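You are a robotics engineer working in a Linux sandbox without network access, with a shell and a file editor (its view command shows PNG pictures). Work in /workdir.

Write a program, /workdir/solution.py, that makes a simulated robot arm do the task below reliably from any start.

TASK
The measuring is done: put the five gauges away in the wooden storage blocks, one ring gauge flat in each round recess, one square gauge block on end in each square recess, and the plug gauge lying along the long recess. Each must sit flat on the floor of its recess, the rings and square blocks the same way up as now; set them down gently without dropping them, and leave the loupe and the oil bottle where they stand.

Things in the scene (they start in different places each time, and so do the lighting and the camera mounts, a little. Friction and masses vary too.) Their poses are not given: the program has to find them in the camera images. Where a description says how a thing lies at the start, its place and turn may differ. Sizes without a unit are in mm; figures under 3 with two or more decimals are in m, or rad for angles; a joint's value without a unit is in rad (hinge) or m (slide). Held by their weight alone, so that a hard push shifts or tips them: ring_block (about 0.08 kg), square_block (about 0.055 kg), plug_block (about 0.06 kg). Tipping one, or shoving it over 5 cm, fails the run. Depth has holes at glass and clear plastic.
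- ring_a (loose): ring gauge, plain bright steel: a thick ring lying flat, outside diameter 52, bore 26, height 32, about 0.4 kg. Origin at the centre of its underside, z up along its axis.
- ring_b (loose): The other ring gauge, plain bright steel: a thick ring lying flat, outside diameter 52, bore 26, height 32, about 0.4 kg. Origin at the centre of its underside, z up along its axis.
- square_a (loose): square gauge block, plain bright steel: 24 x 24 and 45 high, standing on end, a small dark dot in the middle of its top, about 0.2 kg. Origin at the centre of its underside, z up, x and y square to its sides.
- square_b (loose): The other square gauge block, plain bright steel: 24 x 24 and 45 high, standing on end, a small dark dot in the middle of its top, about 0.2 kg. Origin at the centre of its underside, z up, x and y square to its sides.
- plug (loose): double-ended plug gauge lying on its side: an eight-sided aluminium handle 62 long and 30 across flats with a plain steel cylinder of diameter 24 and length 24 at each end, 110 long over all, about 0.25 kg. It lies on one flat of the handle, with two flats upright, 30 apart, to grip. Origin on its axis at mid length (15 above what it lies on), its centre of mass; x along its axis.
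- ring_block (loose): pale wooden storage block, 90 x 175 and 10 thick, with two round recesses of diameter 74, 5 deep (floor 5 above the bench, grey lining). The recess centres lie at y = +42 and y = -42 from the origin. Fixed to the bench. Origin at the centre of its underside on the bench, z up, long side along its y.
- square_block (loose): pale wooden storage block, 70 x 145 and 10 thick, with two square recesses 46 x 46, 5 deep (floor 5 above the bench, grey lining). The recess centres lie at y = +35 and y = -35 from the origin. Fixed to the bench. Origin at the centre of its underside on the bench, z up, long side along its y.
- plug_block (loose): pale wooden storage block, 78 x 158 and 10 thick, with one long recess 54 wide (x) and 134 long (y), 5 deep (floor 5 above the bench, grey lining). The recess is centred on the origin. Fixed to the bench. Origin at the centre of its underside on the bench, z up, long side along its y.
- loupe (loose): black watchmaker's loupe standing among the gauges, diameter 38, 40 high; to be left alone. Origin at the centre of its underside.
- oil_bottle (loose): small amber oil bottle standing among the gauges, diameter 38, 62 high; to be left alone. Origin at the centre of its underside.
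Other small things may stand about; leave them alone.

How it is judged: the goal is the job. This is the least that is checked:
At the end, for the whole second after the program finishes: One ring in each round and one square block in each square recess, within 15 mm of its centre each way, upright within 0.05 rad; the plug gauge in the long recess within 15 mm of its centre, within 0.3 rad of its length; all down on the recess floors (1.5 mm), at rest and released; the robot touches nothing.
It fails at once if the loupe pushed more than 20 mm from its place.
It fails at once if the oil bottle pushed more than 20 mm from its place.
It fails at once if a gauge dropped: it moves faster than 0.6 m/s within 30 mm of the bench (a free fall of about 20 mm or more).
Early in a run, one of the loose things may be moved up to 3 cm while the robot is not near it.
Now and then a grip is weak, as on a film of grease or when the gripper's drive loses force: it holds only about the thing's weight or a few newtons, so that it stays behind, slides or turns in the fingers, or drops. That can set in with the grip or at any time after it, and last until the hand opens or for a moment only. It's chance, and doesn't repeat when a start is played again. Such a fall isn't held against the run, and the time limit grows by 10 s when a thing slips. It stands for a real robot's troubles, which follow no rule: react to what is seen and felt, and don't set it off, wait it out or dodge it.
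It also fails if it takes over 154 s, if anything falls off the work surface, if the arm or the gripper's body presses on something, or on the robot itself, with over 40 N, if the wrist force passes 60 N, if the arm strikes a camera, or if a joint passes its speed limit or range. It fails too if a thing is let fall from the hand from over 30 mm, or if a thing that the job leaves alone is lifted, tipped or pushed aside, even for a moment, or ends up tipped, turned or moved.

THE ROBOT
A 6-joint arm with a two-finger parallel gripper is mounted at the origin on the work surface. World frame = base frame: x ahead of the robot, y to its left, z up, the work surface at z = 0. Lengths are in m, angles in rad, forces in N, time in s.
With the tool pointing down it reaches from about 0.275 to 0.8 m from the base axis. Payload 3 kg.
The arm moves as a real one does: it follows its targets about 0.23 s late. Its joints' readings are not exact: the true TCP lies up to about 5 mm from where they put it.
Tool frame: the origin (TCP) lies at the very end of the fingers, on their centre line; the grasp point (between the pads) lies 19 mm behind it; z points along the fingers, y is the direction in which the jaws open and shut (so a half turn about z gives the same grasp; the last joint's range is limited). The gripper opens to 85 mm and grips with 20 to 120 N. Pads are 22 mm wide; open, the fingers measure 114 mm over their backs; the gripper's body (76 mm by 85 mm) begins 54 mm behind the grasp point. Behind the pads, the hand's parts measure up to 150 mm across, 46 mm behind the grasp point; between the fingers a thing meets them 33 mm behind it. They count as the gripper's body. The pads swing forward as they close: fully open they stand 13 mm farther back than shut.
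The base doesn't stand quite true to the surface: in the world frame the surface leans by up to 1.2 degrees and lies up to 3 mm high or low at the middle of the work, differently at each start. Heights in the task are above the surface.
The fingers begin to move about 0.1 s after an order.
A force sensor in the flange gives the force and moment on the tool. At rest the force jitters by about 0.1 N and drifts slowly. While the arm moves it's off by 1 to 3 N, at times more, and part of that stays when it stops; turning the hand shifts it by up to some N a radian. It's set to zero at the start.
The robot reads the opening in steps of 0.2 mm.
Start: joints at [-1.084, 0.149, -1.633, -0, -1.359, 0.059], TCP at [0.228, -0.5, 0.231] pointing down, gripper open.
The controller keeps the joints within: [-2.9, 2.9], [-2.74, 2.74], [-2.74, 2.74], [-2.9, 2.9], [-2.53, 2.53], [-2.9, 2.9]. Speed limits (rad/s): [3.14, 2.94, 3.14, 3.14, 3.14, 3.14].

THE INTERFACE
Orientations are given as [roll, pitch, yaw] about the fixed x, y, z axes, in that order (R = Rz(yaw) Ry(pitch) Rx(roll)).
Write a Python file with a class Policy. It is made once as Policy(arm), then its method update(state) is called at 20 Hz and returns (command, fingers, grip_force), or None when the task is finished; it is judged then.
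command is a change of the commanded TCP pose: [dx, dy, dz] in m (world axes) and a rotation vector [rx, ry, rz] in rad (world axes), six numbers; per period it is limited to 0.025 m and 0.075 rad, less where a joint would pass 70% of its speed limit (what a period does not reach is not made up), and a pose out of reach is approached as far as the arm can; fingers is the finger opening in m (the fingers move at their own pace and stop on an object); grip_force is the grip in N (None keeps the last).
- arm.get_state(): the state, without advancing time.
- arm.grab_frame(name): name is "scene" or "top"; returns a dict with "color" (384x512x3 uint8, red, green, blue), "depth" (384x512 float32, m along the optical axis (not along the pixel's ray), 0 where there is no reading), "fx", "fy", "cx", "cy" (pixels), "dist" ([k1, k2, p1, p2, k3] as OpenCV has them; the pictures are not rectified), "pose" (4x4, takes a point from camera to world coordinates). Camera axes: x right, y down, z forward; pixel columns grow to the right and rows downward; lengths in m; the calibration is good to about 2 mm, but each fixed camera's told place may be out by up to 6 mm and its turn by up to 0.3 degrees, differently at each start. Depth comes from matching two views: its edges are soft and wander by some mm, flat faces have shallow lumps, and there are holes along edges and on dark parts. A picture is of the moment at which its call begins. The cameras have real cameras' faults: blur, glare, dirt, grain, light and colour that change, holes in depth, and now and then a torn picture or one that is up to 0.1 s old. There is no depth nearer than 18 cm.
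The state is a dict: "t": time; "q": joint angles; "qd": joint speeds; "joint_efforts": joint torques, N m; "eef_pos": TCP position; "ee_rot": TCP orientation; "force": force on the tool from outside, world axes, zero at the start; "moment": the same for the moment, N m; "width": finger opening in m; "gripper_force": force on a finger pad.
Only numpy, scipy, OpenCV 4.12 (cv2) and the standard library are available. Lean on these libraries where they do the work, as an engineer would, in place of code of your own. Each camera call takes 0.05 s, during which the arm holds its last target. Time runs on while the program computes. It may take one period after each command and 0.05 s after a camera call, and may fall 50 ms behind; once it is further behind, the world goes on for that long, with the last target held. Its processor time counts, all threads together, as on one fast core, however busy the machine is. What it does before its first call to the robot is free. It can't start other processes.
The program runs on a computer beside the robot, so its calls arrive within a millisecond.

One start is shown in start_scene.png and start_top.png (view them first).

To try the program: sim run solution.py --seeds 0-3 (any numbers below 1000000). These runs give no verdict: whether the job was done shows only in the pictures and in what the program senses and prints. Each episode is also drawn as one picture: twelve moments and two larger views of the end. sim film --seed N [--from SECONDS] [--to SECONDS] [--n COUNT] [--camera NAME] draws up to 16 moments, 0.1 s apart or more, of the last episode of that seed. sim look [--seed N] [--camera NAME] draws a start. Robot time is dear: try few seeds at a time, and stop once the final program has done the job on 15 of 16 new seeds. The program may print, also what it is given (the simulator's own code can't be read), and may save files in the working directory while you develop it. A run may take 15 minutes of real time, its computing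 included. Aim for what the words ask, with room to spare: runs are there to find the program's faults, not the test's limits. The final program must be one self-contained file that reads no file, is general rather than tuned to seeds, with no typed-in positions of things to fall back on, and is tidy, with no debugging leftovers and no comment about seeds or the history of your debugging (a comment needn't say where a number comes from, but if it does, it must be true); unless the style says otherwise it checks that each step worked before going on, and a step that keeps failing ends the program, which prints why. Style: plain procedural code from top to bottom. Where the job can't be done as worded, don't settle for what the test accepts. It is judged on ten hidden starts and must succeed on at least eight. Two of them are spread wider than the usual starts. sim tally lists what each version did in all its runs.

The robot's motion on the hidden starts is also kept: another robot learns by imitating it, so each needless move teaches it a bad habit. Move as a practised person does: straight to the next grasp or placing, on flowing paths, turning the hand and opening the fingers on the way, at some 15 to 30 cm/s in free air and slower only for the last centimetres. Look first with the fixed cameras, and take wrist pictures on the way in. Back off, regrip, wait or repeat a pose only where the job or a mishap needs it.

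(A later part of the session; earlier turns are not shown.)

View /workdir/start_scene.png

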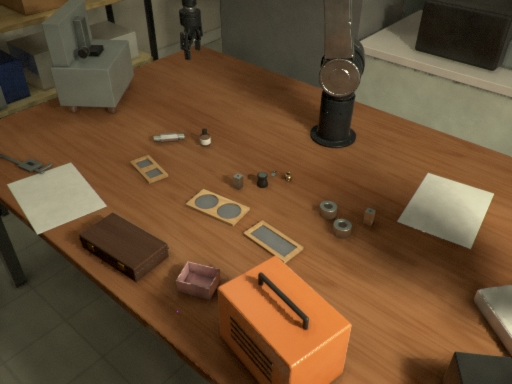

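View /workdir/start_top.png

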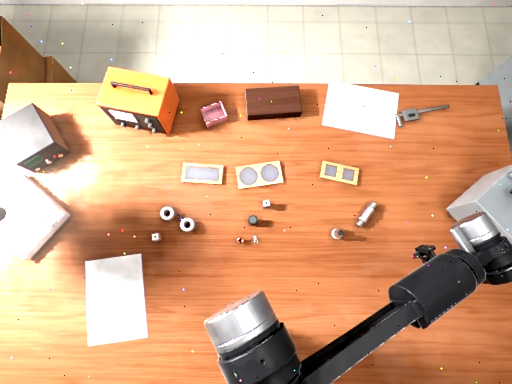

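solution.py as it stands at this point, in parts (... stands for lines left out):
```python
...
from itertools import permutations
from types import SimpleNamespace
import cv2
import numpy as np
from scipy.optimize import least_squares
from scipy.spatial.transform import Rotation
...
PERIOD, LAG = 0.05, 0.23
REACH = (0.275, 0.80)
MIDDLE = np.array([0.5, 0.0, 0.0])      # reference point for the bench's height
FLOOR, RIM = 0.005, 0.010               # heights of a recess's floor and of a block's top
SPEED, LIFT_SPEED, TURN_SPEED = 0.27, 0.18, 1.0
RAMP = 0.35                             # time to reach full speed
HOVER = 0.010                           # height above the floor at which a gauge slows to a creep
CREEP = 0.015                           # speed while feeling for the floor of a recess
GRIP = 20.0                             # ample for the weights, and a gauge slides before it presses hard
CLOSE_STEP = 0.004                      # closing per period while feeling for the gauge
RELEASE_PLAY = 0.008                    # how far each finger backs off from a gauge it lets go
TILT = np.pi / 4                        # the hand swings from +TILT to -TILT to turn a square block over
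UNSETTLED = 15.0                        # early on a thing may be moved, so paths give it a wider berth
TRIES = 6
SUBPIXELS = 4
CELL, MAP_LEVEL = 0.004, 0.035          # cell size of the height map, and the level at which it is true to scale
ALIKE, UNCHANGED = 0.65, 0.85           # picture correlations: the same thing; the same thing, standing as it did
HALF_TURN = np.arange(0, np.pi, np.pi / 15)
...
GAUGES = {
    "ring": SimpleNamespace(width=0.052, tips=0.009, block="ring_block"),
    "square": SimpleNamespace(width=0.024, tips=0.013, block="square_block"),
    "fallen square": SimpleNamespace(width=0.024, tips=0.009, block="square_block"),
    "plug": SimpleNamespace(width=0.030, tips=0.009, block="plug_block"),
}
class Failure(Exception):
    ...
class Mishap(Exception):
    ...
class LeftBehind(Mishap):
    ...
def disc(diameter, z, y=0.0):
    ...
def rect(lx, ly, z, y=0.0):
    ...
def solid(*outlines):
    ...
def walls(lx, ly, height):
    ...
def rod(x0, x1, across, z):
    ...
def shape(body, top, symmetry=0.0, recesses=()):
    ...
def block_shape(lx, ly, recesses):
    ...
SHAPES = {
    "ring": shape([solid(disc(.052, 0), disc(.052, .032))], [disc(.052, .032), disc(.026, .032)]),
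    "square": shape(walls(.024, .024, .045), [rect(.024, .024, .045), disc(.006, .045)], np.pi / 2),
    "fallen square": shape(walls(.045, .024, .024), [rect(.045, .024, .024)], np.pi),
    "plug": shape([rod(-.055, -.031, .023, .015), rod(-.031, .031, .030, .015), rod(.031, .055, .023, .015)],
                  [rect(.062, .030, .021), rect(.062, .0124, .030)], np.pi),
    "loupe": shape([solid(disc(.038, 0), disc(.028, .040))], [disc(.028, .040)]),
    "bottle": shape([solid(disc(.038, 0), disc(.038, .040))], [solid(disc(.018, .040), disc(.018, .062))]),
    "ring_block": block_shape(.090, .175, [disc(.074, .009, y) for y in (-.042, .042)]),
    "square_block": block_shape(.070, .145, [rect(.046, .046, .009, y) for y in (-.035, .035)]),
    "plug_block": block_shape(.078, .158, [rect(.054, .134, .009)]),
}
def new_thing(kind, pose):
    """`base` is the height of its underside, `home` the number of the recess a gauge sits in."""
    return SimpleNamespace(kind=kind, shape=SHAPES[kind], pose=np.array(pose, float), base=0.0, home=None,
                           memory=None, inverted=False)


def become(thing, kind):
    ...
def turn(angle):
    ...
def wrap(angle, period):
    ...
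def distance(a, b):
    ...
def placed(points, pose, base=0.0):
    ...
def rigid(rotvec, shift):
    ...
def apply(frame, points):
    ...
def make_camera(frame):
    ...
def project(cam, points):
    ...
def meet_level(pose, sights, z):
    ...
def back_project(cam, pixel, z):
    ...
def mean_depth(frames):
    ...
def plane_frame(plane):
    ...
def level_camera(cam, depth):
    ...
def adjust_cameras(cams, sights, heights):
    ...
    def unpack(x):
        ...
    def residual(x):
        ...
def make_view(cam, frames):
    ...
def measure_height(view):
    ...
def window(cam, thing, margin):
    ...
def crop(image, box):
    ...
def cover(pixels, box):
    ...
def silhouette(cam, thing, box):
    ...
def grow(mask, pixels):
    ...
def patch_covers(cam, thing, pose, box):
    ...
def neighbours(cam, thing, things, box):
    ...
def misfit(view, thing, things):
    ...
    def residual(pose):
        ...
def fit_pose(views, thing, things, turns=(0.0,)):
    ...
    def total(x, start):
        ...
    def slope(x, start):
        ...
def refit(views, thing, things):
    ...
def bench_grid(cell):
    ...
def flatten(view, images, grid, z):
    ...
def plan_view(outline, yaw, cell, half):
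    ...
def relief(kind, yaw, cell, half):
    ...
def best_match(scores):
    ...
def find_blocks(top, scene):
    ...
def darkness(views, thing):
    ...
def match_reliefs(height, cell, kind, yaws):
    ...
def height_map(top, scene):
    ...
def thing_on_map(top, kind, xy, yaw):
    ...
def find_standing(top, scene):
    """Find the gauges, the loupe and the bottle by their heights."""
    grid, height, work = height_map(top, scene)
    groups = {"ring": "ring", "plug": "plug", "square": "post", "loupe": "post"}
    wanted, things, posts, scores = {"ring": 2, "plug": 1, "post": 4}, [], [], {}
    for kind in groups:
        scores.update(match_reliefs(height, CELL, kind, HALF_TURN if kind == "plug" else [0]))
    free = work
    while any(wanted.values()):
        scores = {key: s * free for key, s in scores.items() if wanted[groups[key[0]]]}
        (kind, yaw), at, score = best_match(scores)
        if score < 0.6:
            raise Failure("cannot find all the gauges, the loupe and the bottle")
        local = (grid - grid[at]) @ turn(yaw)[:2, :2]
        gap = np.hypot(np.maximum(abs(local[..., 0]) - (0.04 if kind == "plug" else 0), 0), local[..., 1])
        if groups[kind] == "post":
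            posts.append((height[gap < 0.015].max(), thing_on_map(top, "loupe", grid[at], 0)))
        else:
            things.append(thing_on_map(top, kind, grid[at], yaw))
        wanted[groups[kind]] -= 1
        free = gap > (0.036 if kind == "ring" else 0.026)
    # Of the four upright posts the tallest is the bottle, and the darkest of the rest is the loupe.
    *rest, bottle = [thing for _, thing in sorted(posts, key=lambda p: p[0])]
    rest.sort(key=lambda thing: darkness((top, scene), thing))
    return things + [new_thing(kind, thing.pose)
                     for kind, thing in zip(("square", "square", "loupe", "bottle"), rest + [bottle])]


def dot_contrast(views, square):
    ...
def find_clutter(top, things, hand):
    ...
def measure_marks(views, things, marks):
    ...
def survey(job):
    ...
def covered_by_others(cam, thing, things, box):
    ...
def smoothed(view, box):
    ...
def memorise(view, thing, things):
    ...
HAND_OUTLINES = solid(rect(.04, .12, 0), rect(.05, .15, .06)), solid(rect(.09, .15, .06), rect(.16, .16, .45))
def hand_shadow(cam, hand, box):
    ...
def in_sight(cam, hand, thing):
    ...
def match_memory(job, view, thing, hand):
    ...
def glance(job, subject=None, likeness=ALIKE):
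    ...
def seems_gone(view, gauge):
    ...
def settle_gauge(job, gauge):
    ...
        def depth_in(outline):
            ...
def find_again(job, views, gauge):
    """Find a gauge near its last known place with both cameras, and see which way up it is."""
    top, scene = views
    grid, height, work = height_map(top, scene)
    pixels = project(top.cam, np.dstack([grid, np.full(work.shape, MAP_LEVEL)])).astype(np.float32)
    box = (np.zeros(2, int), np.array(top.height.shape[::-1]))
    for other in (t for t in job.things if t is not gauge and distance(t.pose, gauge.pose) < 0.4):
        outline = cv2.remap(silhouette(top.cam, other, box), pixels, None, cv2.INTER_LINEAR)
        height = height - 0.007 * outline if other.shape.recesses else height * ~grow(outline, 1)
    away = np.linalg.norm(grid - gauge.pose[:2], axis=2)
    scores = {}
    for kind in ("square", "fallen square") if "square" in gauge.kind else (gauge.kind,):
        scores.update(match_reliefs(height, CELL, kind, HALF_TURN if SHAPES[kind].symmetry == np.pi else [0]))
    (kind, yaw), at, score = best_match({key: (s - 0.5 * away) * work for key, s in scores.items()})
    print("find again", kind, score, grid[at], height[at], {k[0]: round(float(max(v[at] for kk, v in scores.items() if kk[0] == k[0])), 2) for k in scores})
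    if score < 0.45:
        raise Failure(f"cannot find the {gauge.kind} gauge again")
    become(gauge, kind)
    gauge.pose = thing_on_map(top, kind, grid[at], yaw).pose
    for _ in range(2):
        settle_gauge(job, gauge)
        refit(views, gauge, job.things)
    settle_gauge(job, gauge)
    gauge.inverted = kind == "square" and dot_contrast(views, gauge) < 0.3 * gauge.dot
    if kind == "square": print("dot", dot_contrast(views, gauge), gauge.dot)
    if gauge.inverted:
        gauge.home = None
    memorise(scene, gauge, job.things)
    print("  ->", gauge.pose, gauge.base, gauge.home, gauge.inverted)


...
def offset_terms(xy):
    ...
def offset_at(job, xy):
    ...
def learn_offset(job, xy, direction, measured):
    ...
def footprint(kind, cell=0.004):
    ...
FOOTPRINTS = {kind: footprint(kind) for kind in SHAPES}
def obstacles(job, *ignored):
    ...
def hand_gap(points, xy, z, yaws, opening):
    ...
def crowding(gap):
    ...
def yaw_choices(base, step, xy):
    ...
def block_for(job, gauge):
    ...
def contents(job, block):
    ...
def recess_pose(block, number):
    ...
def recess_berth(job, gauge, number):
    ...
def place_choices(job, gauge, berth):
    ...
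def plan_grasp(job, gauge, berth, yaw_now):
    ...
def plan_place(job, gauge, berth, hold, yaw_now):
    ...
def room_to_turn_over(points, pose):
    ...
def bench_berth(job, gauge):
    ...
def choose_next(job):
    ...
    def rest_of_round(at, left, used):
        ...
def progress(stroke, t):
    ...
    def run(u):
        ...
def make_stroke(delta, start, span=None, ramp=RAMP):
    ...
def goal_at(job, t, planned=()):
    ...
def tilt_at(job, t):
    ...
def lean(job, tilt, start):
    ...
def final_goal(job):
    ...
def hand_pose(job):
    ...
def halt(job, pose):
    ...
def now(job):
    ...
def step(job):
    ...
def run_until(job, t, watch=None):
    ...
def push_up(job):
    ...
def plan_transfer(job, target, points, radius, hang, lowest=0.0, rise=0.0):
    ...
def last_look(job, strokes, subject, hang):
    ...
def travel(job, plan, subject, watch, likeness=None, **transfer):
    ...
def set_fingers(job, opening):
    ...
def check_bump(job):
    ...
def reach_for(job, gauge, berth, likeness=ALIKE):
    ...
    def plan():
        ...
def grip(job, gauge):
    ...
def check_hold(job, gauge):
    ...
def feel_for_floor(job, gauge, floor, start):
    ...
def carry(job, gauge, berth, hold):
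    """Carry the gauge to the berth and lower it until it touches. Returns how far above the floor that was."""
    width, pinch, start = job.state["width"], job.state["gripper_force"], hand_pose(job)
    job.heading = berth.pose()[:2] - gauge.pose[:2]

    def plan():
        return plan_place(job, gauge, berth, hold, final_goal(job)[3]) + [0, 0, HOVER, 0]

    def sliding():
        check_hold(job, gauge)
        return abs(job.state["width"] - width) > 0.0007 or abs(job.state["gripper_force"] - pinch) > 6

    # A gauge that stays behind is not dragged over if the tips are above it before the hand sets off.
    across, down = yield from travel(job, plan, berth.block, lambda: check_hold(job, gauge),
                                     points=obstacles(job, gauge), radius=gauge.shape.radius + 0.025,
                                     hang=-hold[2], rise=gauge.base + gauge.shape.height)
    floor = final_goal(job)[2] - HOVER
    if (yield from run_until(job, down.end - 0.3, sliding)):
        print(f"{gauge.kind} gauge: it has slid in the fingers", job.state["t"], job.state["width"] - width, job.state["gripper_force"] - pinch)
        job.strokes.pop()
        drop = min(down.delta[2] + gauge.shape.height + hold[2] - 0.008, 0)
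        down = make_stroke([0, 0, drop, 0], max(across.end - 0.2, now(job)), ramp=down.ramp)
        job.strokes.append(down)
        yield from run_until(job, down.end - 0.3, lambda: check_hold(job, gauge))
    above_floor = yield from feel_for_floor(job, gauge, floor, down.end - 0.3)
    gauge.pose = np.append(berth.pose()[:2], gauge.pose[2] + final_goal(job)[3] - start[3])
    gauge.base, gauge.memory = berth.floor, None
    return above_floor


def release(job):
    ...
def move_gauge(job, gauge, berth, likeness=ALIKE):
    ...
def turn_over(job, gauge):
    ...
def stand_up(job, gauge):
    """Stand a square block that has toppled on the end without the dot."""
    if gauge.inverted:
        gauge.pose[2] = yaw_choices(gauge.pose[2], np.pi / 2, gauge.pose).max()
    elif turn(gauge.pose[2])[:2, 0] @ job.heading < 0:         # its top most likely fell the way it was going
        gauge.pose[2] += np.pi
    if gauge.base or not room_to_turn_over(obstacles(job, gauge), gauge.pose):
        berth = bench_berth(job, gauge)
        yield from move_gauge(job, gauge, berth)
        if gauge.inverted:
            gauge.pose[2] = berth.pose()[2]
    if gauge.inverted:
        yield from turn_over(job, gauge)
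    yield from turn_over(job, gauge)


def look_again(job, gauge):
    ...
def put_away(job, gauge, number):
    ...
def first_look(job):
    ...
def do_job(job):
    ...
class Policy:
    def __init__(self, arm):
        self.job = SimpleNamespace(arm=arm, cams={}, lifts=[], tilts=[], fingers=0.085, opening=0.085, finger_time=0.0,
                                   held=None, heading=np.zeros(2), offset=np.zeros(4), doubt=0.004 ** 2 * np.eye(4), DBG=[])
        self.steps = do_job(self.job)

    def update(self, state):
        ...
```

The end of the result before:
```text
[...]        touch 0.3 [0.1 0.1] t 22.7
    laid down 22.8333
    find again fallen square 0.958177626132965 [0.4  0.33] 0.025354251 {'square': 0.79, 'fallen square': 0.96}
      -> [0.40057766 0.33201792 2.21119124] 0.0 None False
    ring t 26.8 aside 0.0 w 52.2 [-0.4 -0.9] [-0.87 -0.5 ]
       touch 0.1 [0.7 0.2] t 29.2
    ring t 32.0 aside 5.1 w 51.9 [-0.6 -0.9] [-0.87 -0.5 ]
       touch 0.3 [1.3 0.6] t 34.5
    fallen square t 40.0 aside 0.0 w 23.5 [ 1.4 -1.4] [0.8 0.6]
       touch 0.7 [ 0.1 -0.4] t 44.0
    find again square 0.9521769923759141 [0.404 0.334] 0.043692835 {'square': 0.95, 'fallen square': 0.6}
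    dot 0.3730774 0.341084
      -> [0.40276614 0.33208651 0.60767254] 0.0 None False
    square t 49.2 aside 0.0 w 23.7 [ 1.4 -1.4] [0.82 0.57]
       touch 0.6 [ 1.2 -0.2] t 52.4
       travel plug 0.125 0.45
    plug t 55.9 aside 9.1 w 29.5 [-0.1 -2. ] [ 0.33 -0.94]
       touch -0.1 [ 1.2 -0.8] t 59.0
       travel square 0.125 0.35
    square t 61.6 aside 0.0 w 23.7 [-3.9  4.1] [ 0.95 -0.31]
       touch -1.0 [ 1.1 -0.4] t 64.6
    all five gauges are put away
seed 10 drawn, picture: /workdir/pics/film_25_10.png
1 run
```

```bash
cd /workdir; sim film --seed 10 --from 35 --to 46 --n 16
```

View /workdir/pics/film_25_10.png

```text
picture: /workdir/pics/part_1_10.png
```

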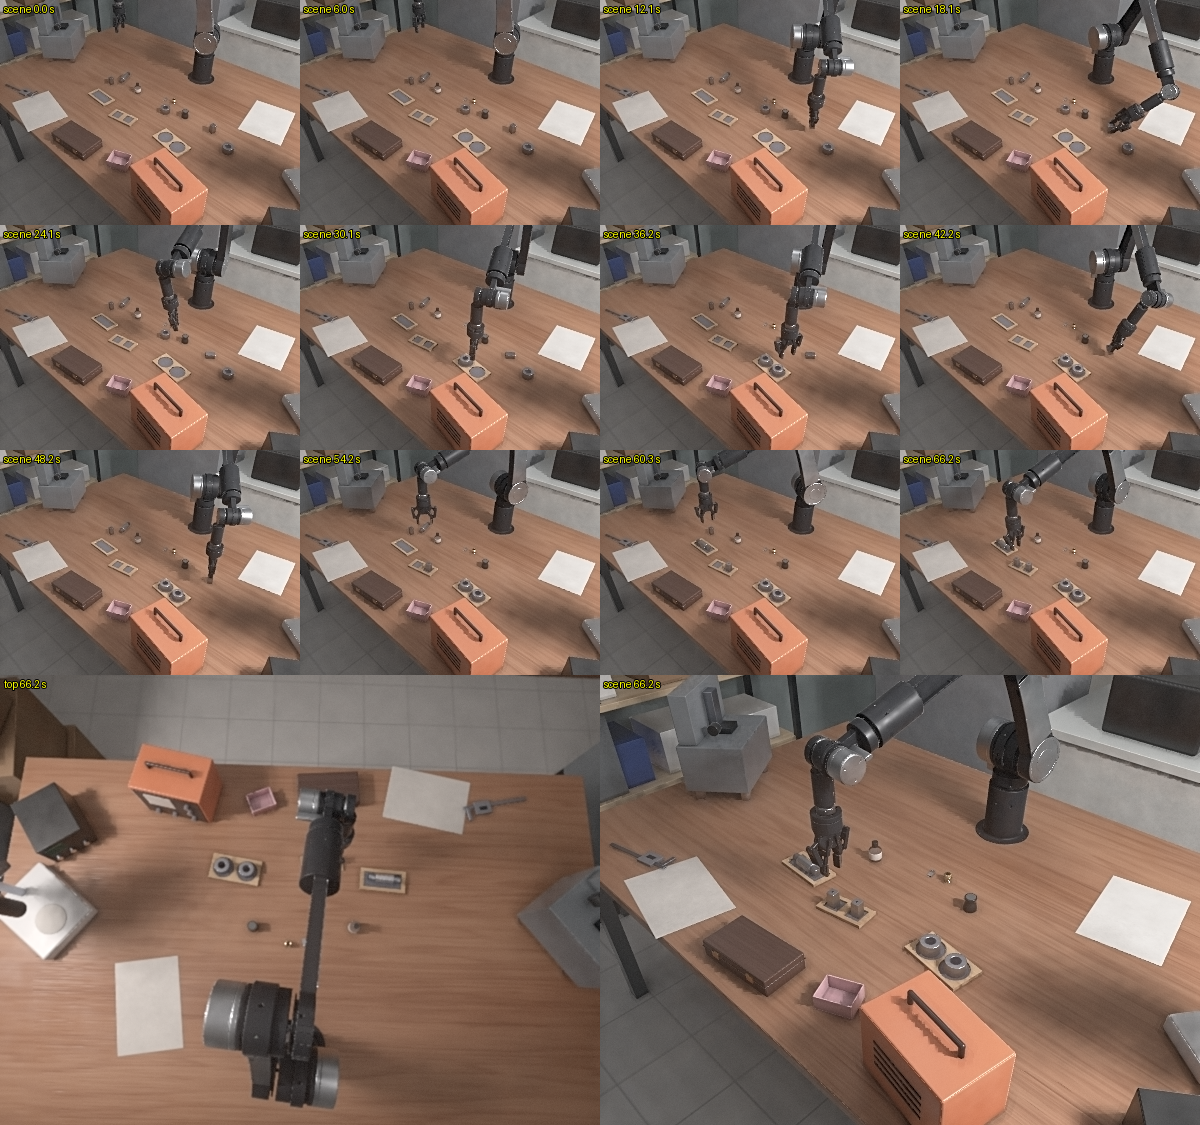

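```bash
cd /workdir; python3 - <<'E'
s=open('solution.py').read()
def rep(a,b):
    global s
    assert a in s,a
    s=s.replace(a,b)
rep("if score < 0.6:","if score < 0.7:")
rep("if score < 0.45:","if score < 0.55:")
rep("    job.heading = berth.pose()[:2] - gauge.pose[:2]\n","    gauge.heading = berth.pose()[:2] - gauge.pose[:2]\n")
rep("@ job.heading","@ gauge.heading")
rep("held=None, heading=np.zeros(2),","held=None,")
rep("memory=None, inverted=False)","memory=None, inverted=False, heading=np.zeros(2))")
open('solution.py','w').write(s)
E
sed -i 's/frames\[:60\]/frames[:36]/' dbg_tail.py
cat > topple_tail.py <<'E'

_first=first_look
def first_look(job):
    yield from _first(job)
    yield from run_until(job,6.0)
    glance(job)
    g=[t for t in job.things if t.kind=='square'][0]
    berth=bench_berth(job,g)
    yield from move_gauge(job,g,berth)
    g.pose[2]=berth.pose()[2]
    yield from turn_over(job,g)
    p=berth.pose()+[0,0,1.2]
    yield from look_again(job,g)
    if turn(g.pose[2])[:2,0]@turn(berth.pose()[2])[:2,0]<0: g.pose[2]+=np.pi
    yield from move_gauge(job,g,SimpleNamespace(pose=lambda:p,floor=0.,block=None,step=np.pi))
    g.heading=turn(g.pose[2])[:2,0]
    print('laid down',job.state['t'])
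    yield from look_again(job,g)
E
cat solution.py topple_tail.py dbg_tail.py > topple.py; sim run topple.py --seeds 11-12
```

```text
seed 11: ran (105.09 s, 0.84 s of it while the program computed)
  peaks (forces smoothed over 0.04 s; joint_speed as a share of its limit): {'wrist_N': 54.07, 'joint_speed': 0.56}
  printed:
    the ring has moved [-5 -1] 8.1
    square t 9.8 aside 0.0 w 23.7 [0. 0.] [0.61 0.79]
       touch -0.5 [ 0.2 -0.4] t 12.6
    square t 18.1 aside -2.2 w 23.3 [-0.1 -0.2] [-0.99  0.13]
       touch 2.8 [ 0.1 -0.1] t 22.0
    find again fallen square 0.9158912221901343 [ 0.376 -0.046] 0.029274583 {'square': 0.81, 'fallen square': 0.92}
      -> [ 0.37473554 -0.04794622  1.41506675] 0.0 None False
    the loupe has moved [ 0 -1] 24.9
    fallen square t 26.6 aside 0.0 w 23.5 [-1.9  1. ] [-0.99  0.16]
       touch -0.1 [ 0.1 -0.3] t 30.1
    laid down 30.25
    find again fallen square 0.9703485886566565 [ 0.376 -0.054] 0.026172671 {'square': 0.75, 'fallen square': 0.97}
      -> [ 0.38000994 -0.05667772  2.63501788] 0.0 None False
    ring t 34.0 aside -3.1 w 50.2 [-2.2  1. ] [0.17 0.98]
       touch 1.4 [ 0.4 -0.3] t 36.6
       travel square 0.125 None
    square t 39.9 aside 0.0 w 23.7 [-2.2  3.4] [0.47 0.88]
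       touch 1.2 [ 0.6 -0.2] t 43.8
    plug t 46.8 aside 0.0 w 29.5 [-2.2  2.3] [-0.8  0.6]
       touch -0.2 [ 0.8 -0.4] t 49.4
       travel fallen square 0.1 -0.1
    fallen square t 53.4 aside 0.0 w 23.5 [-2.1  2.8] [0.49 0.87]
       touch 0.0 [ 0.2 -0.1] t 56.1
    fallen square t 59.6 aside 0.0 w 23.5 [-2.2  2.7] [ 0.99 -0.13]
       touch -2.8 [ 0.3 -0.2] t 63.9
    find again square 0.9550277000130181 [ 0.376 -0.058] 0.043328233 {'square': 0.96, 'fallen square': 0.62}
    dot -0.012527227 0.23500896
      -> [ 0.37679447 -0.06020096 -0.10386089] 0.0 None True
    square t 72.4 aside 0.0 w 23.5 [-2.2  2.7] [-0.99  0.1 ]
    square gauge: it did not touch down 77.0917
    find again fallen square 0.9553568776030803 [ 0.372 -0.058] 0.02496541 {'square': 0.75, 'fallen square': 0.96}
      -> [ 0.37291174 -0.06176978  1.47696509] 0.0 None False
    fallen square t 83.1 aside 0.0 w 23.5 [-2.3  2.8] [-1.    0.09]
    fallen square gauge: it did not touch down 87.7917
    find again square 0.9466834731454425 [ 0.368 -0.062] 0.043182105 {'square': 0.95, 'fallen square': 0.71}
    dot 0.12163448 0.23500896
      -> [ 0.36868808 -0.06377456 -0.08344705] 0.0 None False
    square t 92.3 aside 0.0 w 23.7 [-2.3  2.8] [-1.    0.08]
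       touch 1.9 [ 0.4 -0.2] t 95.2
    ring t 98.4 aside 0.0 w 50.2 [-2.4  2. ] [-0.98  0.17]
       touch -0.3 [ 1.  -0.3] t 102.0
    all five gauges are put away
    LOG /workdir/logs/21258825.pkl
seed 12: ran (108.01 s, 0.96 s of it while the program computed)
  peaks (forces smoothed over 0.04 s; joint_speed as a share of its limit): {'wrist_N': 33.48, 'joint_speed': 0.48}
  printed:
    the square has moved [-2  5] 8.0167
    square t 9.7 aside 0.0 w 23.7 [0. 0.] [ 0.89 -0.45]
       touch -0.1 [ 0.2 -0.1] t 11.7
    square t 17.3 aside 0.0 w 23.5 [-0.7  0.3] [-1.    0.06]
       touch 3.6 [-0.2 -0. ] t 21.1
    find again fallen square 0.9313659071922301 [ 0.52 -0.03] 0.024715863 {'square': 0.81, 'fallen square': 0.93}
      -> [ 0.51905243 -0.02971096  1.4970049 ] 0.0 None False
    fallen square t 26.1 aside 0.0 w 23.7 [-0.9  0.2] [-1.    0.07]
       touch -0.0 [0.2 0.1] t 29.6
    laid down 29.7667
    find again fallen square 0.9497098326683043 [ 0.52 -0.03] 0.024685264 {'square': 0.71, 'fallen square': 0.95}
      -> [ 0.51902553 -0.0282644   2.71621448] 0.0 None False
    ring t 33.8 aside 0.0 w 51.3 [-1.6 -0.4] [0.34 0.94]
       touch 0.5 [ 0.4 -0.1] t 37.9
    plug t 40.9 aside 0.0 w 29.5 [-1.6 -0.4] [1.   0.06]
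       touch -0.6 [ 0.8 -0.4] t 45.4
    ring t 48.0 aside 0.0 w 50.7 [-1.6 -0.3] [1. 0.]
       touch 0.2 [ 0.5 -0. ] t 51.5
       travel square 0.1 0.35
    square t 55.2 aside 0.0 w 23.7 [-1.7 -0.4] [-0.25  0.97]
       touch 0.1 [ 0.7 -0.2] t 58.2
       travel fallen square 0.125 None
    fallen square t 60.9 aside 0.0 w 23.5 [-1.7 -0.4] [0.41 0.91]
       touch 0.0 [ 0.2 -0.2] t 63.7
    fallen square t 67.2 aside 0.0 w 23.5 [-1.7 -0.5] [ 1.   -0.06]
       touch 1.5 [ 0.  -0.3] t 71.2
    find again square 0.9415089230537413 [ 0.524 -0.03 ] 0.0431015 {'square': 0.94, 'fallen square': 0.76}
    dot 0.0010545254 0.37060976
      -> [ 0.52138453 -0.02752191 -0.0442509 ] 0.0 None True
    square t 79.8 aside 0.0 w 23.5 [-1.8 -0.5] [-1.    0.04]
       touch 5.5 [-0.3  0.2] t 83.5
    fallen square t 88.0 aside 0.0 w 23.5 [-1.8 -0.5] [-1.    0.04]
       touch 4.5 [-0.3  0.1] t 91.8
    find again square 0.9501366505597423 [ 0.524 -0.026] 0.044046257 {'square': 0.95, 'fallen square': 0.73}
    dot 0.39396334 0.37060976
      -> [ 0.52173593 -0.02340666 -0.02311579] 0.0 None False
    square t 97.0 aside 0.0 w 23.7 [-1.8 -0.5] [-1.    0.02]
    square gauge: it slipped out of the fingers 97.6917
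    find again square 0.9203914268337543 [ 0.536 -0.026] 0.044580076 {'square': 0.93, 'fallen square': 0.61}
    dot 0.4132774 0.37060976
      -> [ 0.53043606 -0.02085697 -0.05872412] 0.0 None False
    square t 102.5 aside 0.0 w 24.6 [-1.9 -0.5] [-1.    0.06]
       touch 0.3 [ 0.7 -0.2] t 105.0
    all five gauges are put away
    LOG /workdir/logs/21284637.pkl
seed 11 drawn, picture: /workdir/pics/film_27_11.png
seed 12 drawn, picture: /workdir/pics/film_27_12.png
2 run
```

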